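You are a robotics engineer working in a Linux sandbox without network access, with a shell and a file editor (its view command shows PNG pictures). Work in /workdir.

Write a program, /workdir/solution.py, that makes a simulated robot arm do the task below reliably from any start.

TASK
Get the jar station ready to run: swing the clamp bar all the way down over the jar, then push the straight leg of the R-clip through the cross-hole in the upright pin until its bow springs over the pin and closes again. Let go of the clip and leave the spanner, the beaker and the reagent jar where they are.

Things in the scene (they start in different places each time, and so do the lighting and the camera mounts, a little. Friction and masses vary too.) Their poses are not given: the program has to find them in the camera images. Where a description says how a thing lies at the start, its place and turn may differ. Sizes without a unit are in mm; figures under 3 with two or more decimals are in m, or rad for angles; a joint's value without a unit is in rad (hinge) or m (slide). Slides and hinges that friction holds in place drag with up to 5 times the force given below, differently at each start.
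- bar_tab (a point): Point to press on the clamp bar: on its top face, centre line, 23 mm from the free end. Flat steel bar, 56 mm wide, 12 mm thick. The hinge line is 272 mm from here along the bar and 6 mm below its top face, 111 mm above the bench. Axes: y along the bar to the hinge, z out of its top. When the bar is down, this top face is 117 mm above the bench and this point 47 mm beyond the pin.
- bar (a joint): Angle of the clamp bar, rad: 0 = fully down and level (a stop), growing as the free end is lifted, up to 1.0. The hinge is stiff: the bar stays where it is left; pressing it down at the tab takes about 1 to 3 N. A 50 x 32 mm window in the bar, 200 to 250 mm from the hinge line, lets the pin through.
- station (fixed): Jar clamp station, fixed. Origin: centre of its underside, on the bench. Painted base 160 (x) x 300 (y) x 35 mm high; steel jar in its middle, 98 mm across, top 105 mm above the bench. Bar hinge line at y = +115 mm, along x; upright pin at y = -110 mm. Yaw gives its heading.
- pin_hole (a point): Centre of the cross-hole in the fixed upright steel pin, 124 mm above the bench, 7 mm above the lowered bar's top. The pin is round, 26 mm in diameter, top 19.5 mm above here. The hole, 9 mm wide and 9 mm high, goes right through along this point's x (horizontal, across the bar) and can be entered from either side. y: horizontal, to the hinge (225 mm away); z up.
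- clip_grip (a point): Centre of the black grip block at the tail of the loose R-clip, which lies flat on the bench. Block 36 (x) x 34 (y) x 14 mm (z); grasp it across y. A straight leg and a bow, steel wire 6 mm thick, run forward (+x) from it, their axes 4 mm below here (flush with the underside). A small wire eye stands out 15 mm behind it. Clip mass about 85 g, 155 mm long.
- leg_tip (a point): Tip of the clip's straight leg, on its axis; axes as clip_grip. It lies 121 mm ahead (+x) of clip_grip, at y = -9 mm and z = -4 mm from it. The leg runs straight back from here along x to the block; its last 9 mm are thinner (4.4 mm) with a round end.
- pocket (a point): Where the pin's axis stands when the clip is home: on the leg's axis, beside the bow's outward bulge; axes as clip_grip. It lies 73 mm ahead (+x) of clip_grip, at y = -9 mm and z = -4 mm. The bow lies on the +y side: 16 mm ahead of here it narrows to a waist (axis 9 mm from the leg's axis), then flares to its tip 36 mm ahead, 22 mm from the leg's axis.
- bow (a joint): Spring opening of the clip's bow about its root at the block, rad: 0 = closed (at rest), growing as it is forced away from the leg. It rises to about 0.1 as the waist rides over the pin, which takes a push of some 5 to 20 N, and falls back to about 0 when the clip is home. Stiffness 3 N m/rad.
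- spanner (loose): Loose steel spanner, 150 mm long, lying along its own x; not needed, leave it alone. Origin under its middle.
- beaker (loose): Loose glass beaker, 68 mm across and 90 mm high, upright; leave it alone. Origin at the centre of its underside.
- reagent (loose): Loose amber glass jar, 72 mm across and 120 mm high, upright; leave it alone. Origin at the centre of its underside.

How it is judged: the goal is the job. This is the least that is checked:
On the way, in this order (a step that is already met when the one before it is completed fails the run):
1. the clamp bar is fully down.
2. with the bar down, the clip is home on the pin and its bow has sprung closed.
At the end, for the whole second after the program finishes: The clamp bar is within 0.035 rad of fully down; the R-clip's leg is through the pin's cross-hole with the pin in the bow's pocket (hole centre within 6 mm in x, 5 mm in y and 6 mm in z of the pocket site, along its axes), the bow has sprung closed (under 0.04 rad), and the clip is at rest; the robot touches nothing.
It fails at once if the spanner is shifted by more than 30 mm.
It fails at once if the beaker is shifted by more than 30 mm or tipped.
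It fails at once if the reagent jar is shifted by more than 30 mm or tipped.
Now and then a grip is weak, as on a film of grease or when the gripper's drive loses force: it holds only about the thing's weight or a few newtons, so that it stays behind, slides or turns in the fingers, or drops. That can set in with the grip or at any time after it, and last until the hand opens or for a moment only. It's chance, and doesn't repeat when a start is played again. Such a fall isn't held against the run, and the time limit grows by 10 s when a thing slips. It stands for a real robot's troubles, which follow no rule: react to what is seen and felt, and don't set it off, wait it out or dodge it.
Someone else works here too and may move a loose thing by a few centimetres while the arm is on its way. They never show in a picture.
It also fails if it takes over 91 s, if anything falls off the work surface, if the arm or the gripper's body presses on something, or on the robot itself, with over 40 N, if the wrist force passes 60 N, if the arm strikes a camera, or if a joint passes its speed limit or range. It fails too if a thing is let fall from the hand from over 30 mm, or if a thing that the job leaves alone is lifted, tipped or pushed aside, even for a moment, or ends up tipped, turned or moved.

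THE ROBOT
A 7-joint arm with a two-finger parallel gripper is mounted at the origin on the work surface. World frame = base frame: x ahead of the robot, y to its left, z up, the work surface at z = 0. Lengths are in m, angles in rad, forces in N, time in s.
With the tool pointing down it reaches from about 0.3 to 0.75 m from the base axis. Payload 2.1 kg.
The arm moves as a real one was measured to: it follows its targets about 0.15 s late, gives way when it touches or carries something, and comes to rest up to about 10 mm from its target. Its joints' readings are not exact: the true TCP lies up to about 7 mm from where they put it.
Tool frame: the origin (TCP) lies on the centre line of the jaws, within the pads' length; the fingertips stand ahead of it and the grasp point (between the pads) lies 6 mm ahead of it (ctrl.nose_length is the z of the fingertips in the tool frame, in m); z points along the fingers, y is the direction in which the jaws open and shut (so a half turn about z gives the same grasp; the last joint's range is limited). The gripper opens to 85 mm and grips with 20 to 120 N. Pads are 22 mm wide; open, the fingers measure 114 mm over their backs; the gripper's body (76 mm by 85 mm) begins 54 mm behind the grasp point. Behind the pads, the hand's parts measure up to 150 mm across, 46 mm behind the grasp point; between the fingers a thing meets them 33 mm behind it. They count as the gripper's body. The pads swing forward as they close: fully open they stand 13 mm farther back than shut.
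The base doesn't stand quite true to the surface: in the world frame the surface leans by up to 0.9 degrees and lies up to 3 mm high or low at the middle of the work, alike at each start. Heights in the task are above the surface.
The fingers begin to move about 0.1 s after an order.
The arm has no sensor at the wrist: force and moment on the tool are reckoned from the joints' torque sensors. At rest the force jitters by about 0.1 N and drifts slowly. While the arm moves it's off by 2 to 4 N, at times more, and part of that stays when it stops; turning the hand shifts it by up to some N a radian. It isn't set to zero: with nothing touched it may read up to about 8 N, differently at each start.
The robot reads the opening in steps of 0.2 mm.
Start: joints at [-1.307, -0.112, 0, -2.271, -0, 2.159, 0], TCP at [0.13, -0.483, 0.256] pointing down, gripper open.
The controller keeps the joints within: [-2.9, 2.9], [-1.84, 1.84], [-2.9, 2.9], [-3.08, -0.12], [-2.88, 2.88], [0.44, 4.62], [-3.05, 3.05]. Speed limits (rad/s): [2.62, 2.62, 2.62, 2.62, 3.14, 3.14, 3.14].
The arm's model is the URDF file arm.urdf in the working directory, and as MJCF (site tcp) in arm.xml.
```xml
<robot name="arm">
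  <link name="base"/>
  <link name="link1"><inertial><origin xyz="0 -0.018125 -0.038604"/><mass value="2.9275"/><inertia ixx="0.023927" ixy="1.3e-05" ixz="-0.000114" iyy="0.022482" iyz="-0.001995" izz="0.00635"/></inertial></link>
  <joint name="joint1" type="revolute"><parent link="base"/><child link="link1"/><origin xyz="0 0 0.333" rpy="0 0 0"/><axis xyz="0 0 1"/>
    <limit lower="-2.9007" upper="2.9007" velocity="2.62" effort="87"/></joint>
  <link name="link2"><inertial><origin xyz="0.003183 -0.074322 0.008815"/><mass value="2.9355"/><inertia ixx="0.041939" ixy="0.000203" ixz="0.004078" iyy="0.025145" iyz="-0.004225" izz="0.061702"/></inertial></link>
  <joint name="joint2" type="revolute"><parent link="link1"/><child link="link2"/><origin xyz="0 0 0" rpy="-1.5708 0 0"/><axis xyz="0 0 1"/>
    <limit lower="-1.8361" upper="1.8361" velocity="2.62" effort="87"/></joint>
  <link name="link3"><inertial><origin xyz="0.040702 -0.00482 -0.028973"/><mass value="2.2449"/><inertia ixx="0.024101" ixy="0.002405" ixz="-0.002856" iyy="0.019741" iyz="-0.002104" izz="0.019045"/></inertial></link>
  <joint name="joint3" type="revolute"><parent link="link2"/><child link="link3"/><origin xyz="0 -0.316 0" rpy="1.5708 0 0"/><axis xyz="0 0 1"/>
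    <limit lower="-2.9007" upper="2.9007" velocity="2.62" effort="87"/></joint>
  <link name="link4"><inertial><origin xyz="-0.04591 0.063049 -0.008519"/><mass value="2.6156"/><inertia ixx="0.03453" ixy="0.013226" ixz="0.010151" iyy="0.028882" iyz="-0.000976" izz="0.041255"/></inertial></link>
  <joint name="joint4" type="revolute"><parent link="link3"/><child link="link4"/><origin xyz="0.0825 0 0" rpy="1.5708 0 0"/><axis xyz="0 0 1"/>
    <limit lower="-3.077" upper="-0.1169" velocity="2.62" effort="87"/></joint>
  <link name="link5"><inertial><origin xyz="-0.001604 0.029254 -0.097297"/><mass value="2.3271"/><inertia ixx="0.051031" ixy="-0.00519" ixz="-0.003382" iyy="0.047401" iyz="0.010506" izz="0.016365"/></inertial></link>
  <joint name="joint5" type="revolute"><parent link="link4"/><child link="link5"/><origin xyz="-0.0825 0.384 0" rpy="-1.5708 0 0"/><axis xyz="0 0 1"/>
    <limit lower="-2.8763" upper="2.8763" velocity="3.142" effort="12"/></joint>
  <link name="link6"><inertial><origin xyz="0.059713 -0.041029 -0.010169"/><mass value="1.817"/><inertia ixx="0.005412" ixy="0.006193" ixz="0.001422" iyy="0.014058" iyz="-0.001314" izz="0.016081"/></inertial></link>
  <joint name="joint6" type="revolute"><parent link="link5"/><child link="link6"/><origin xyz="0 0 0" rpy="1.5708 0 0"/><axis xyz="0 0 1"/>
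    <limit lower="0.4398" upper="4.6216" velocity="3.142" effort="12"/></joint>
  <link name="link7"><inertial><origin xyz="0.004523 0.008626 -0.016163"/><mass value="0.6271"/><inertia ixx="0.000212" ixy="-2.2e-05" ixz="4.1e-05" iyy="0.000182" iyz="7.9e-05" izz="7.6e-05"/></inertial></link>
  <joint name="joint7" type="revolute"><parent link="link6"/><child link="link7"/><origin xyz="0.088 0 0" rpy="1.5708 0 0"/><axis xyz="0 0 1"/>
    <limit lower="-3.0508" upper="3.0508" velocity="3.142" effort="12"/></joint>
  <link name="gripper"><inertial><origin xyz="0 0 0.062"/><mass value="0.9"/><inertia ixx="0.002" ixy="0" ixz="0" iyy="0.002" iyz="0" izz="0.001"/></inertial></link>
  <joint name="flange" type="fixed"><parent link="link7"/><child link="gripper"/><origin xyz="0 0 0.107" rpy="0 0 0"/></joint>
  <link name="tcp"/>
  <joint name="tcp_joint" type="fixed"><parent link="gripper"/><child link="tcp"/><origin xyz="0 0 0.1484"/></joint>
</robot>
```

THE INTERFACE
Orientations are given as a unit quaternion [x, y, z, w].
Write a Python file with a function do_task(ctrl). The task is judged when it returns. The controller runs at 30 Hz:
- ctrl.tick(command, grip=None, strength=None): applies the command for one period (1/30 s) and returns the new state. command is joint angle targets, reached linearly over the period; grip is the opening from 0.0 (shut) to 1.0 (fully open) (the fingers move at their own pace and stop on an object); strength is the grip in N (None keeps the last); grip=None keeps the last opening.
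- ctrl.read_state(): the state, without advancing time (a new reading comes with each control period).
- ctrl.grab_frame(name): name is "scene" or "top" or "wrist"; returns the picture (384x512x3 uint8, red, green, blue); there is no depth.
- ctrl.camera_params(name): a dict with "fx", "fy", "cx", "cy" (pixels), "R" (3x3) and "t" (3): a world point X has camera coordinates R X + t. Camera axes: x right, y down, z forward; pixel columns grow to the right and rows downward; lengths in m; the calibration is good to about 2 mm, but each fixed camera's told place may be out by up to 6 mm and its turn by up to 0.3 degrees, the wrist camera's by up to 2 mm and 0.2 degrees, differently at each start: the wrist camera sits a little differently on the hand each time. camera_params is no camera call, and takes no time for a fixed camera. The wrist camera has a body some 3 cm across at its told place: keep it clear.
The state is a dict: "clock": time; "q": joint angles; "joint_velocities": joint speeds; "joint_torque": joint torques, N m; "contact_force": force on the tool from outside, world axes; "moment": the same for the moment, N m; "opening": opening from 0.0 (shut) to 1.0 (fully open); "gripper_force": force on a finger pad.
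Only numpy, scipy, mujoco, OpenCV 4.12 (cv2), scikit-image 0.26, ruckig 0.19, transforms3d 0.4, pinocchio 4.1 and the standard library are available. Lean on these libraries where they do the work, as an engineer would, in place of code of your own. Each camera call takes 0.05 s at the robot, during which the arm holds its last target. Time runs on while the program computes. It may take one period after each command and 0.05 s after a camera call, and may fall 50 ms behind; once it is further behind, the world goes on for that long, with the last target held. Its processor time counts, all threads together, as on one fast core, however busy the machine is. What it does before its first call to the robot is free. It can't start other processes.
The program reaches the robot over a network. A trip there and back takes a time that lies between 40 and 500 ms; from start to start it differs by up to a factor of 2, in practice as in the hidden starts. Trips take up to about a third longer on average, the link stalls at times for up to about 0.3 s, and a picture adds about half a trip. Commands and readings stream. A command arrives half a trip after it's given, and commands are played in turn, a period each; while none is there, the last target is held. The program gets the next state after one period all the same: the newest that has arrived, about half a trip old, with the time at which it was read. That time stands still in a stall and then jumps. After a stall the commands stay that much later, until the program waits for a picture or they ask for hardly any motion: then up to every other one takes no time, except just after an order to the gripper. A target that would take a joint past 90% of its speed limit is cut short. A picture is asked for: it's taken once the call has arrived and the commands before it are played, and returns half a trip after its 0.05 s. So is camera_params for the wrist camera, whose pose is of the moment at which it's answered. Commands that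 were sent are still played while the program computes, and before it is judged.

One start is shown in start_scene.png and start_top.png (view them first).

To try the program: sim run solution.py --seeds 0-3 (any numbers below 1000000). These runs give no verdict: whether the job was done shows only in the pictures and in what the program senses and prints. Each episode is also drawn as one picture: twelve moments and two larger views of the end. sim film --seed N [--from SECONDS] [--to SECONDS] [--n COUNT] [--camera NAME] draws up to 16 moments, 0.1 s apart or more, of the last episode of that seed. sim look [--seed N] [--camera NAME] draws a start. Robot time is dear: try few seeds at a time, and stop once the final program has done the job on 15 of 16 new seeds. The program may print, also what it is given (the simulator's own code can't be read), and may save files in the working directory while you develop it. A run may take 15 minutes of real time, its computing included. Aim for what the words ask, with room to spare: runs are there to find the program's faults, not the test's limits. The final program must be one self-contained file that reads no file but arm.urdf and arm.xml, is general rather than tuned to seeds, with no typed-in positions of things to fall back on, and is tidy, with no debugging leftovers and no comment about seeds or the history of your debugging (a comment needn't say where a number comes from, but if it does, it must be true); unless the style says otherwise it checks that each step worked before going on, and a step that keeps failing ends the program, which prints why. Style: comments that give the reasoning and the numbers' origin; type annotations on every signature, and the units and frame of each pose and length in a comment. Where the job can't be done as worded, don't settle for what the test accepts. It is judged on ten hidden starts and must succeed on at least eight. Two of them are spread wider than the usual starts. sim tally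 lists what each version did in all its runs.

View /workdir/start_scene.png

View /workdir/start_top.png

```bash
cd /workdir; ls -la; cat arm.xml; sim --help; sim run --help; sim look --help; sim film --help; nproc
```

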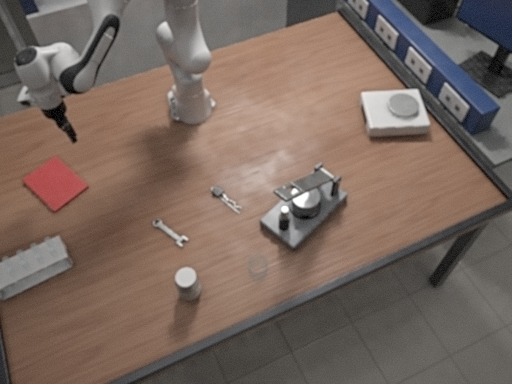

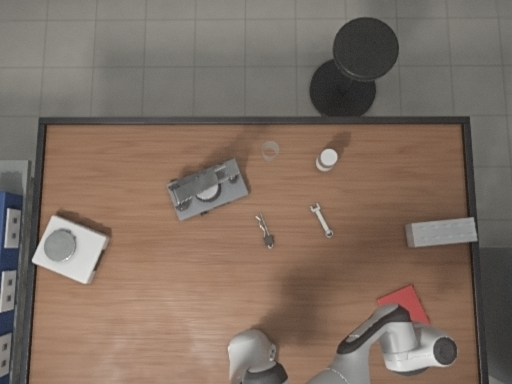

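```text
total 528
drwxr-xr-x  3 agent agent   4096 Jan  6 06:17 .
drwxr-xr-x 23 root  root    4096 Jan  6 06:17 ..
-rw-r--r--  1 agent agent   3548 Jan  1  1970 arm.urdf
-rw-r--r--  1 agent agent   2520 Jan  1  1970 arm.xml
drwxr-xr-x  2 agent agent   4096 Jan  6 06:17 pics
-rw-r--r--  1 agent agent 278588 Jan  1  1970 start_scene.png
-rw-r--r--  1 agent agent 236195 Jan  1  1970 start_top.png
<mujoco model="arm">
  <compiler angle="radian" eulerseq="XYZ"/>
  <worldbody>
    <body name="link1" pos="0 0 0.333" euler="0 0 0">
      <joint name="joint1" axis="0 0 1" range="-2.9007 2.9007" armature="0.178"/>
      <inertial pos="0 -0.018125 -0.038604" mass="2.9275" fullinertia="0.023927 0.022482 0.00635 1.3e-05 -0.000114 -0.001995"/>
      <body name="link2" pos="0 0 0" euler="-1.5708 0 0">
        <joint name="joint2" axis="0 0 1" range="-1.8361 1.8361" armature="0.224"/>
        <inertial pos="0.003183 -0.074322 0.008815" mass="2.9355" fullinertia="0.041939 0.025145 0.061702 0.000203 0.004078 -0.004225"/>
        <body name="link3" pos="0 -0.316 0" euler="1.5708 0 0">
          <joint name="joint3" axis="0 0 1" range="-2.9007 2.9007" armature="0.163"/>
          <inertial pos="0.040702 -0.00482 -0.028973" mass="2.2449" fullinertia="0.024101 0.019741 0.019045 0.002405 -0.002856 -0.002104"/>
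          <body name="link4" pos="0.0825 0 0" euler="1.5708 0 0">
            <joint name="joint4" axis="0 0 1" range="-3.077 -0.1169" armature="0.0147"/>
            <inertial pos="-0.04591 0.063049 -0.008519" mass="2.6156" fullinertia="0.03453 0.028882 0.041255 0.013226 0.010151 -0.000976"/>
            <body name="link5" pos="-0.0825 0.384 0" euler="-1.5708 0 0">
              <joint name="joint5" axis="0 0 1" range="-2.8763 2.8763" armature="0.0793"/>
              <inertial pos="-0.001604 0.029254 -0.097297" mass="2.3271" fullinertia="0.051031 0.047401 0.016365 -0.00519 -0.003382 0.010506"/>
              <body name="link6" pos="0 0 0" euler="1.5708 0 0">
                <joint name="joint6" axis="0 0 1" range="0.4398 4.6216" armature="0.0414"/>
                <inertial pos="0.059713 -0.041029 -0.010169" mass="1.817" fullinertia="0.005412 0.014058 0.016081 0.006193 0.001422 -0.001314"/>
                <body name="link7" pos="0.088 0 0" euler="1.5708 0 0">
                  <joint name="joint7" axis="0 0 1" range="-3.0508 3.0508" armature="0.0268"/>
                  <inertial pos="0.004523 0.008626 -0.016163" mass="0.6271" fullinertia="0.000212 0.000182 7.6e-05 -2.2e-05 4.1e-05 7.9e-05"/>
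                  <body name="gripper" pos="0 0 0.107" euler="0 0 0">
                    <inertial pos="0 0 0.062" mass="0.9" diaginertia="0.002 0.002 0.001"/>
                    <site name="tcp" pos="0 0 0.1484"/>
                  </body>
                </body>
              </body>
            </body>
          </body>
        </body>
      </body>
    </body>
  </worldbody>
</mujoco>usage: sim [-h] {run,look,film,tally} ...

positional arguments:
  {run,look,film,tally}

options:
  -h, --help            show this help message and exit
usage: sim run [-h] [--seeds SEEDS] [--film] program

positional arguments:
  program

options:
  -h, --help     show this help message and exit
  --seeds SEEDS
  --film
usage: sim look [-h] [--seed SEED] [--camera CAMERA]

options:
  -h, --help       show this help message and exit
  --seed SEED
  --camera CAMERA
usage: sim film [-h] [--seed SEED] [--from START] [--to STOP] [--n N]
                [--camera CAMERA]

options:
  -h, --help       show this help message and exit
  --seed SEED
  --from START
  --to STOP
  --n N
  --camera CAMERA
4
```

```bash
cd /workdir; for s in 0 1 2 3 4 5 6 7; do sim look --seed $s --camera top; done; sim look --seed 0 --camera wrist; sim look --seed 0; ls pics; sim tally; python -c "import mujoco,sys;print(mujoco.__version__,sys.version)"
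```

```text
picture: /workdir/pics/look_1.png
picture: /workdir/pics/look_2.png
picture: /workdir/pics/look_3.png
picture: /workdir/pics/look_4.png
picture: /workdir/pics/look_5.png
picture: /workdir/pics/look_6.png
picture: /workdir/pics/look_7.png
picture: /workdir/pics/look_8.png
picture: /workdir/pics/look_9.png
picture: /workdir/pics/look_10.png
look_1.png
look_10.png
look_2.png
look_3.png
look_4.png
look_5.png
look_6.png
look_7.png
look_8.png
look_9.png
no runs yet
3.10.0 3.13.15 (main, Aug  5 2026, 12:25:43) [GCC 15.3.0]
```

```bash
cd /workdir; python -c "
import cv2,numpy as np
im=[cv2.imread(f'pics/look_{i}.png') for i in range(1,11)]
print([i.shape for i in im])
im=[cv2.resize(i,(512,384)) for i in im]
cv2.imwrite('m.png',np.vstack([np.hstack(im[0:3]),np.hstack(im[3:6]),np.hstack(im[6:9])]))
"
```

View /workdir/m.png

```text
[(384, 512, 3), (384, 512, 3), (384, 512, 3), (384, 512, 3), (384, 512, 3), (384, 512, 3), (384, 512, 3), (384, 512, 3), (384, 512, 3), (384, 512, 3)]
```

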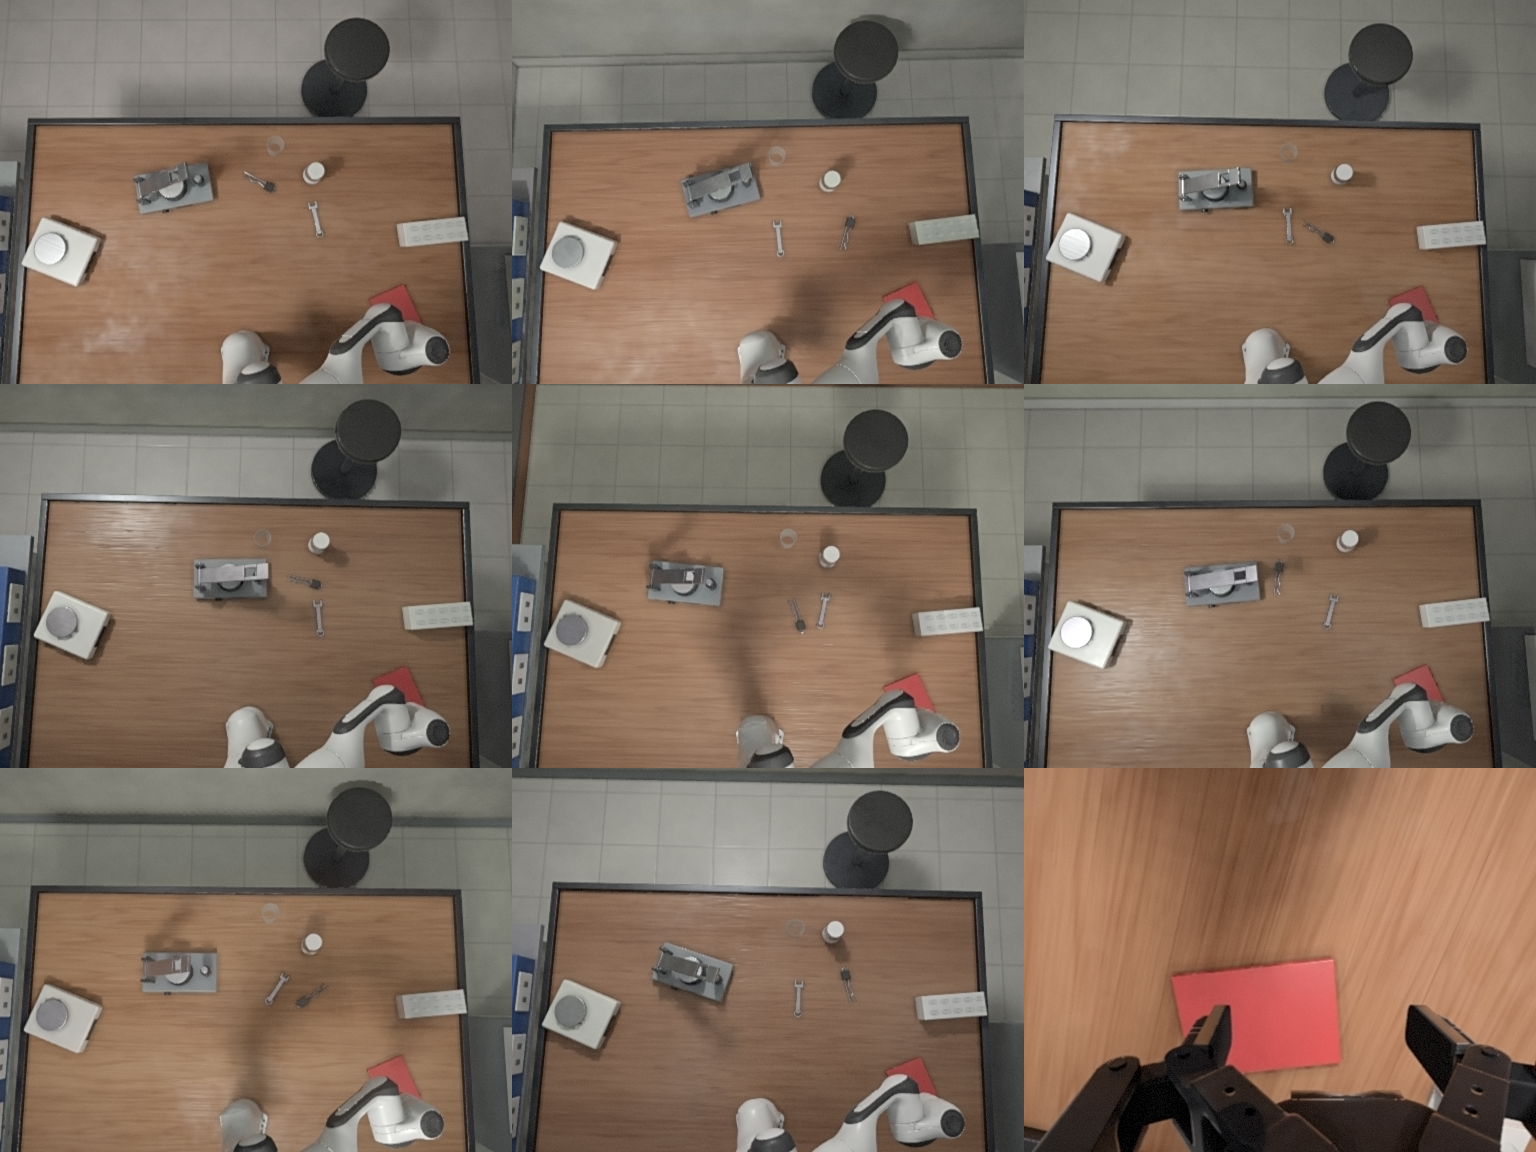

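```bash
cd /workdir; mkdir -p dev data; cat > dev/e0.py <<'E'
import numpy as np, pickle, mujoco, cv2
np.set_printoptions(precision=4,suppress=True)
def do_task(ctrl):
    m=mujoco.MjModel.from_xml_path('arm.xml'); d=mujoco.MjData(m)
    s=ctrl.read_state(); print(s, ctrl.nose_length, [a for a in dir(ctrl) if not a.startswith('_')])
    d.qpos[:]=s['q']; mujoco.mj_kinematics(m,d)
    p=d.site_xpos[0].copy(); R=d.site_xmat[0].reshape(3,3).copy(); print(p,R)
    for n in ['scene','top','wrist']:
        c=ctrl.camera_params(n); print(n,c)
        Rc=np.array(c['R']);t=np.array(c['t']); print('pos',-Rc.T@t, ctrl.read_state()['clock'])
    print('cam in tool',R.T@(-Rc.T@t-p)); print(R.T@Rc.T)
E
sim run dev/e0.py --seeds 0
```

```text
seed 0: ran (1.41 s)
  peaks (forces smoothed over 0.04 s; joint_speed as a share of its limit): {'wrist_N': 0.07, 'joint_speed': 0.0}
  printed:
    {'clock': 0.0, 'q': array([-1.307 , -0.1123,  0.    , -2.2726, -0.    ,  2.1592,  0.    ]), 'joint_velocities': array([-0.0012, -0.0002, -0.0007,  0.0004,  0.0007,  0.0016,  0.0004]), 'joint_torque': array([ -1.1562, -28.0201,  -1.1517,  24.2074,   0.3998,   2.836 ,
             0.1705]), 'contact_force': array([ 1.7095,  1.1936, -1.8659]), 'moment': array([ 0.195 , -0.2001,  0.0503]), 'gripper_force': 0.0, 'opening': 1.0001170960187353} 0.025 ['MotionError', 'camera_params', 'grab_frame', 'nose_length', 'read_state', 'tick']
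    [ 0.1302 -0.4821  0.2559] [[ 0.2607 -0.9654 -0.0003]
     [-0.9654 -0.2607  0.0011]
     [-0.0011 -0.     -1.    ]]
    scene {'fx': 493.0480000110076, 'fy': 493.0480000110076, 'cx': 254.95560292893816, 'cy': 185.8183104266144, 'R': array([[ 0.4125,  0.911 , -0.0027],
           [ 0.7685, -0.3496, -0.536 ],
           [-0.4892,  0.219 , -0.8442]]), 't': array([-0.2492, -0.331 ,  2.0482])}
    pos [ 1.3591 -0.3372  1.551 ] 0.0
    top {'fx': 405.5176905666661, 'fy': 405.5176905666661, 'cx': 245.60947011849555, 'cy': 193.83056574506156, 'R': array([[-0.0074, -0.9999,  0.01  ],
           [-0.9907,  0.0059, -0.136 ],
           [ 0.1359, -0.0109, -0.9907]]), 't': array([0.0003, 0.6075, 1.581 ])}
    pos [0.387  0.0139 1.6488] 0.0
    wrist {'fx': 290.0674328655218, 'fy': 290.0674328655218, 'cx': 259.3489374831052, 'cy': 189.47377168715946, 'R': array([[ 0.9656,  0.2599,  0.0005],
           [ 0.2506, -0.9316,  0.2631],
           [ 0.0688, -0.254 , -0.9648]]), 't': array([ 0.0153, -0.5159,  0.2457])}
    pos [ 0.0976 -0.4222  0.3728] 0.0583
    cam in tool [-0.0664  0.0159 -0.1169]
    [[ 0.0009  0.9645  0.2642]
     [-1.      0.001  -0.0002]
     [-0.0005 -0.2642  0.9645]]
1 run
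```

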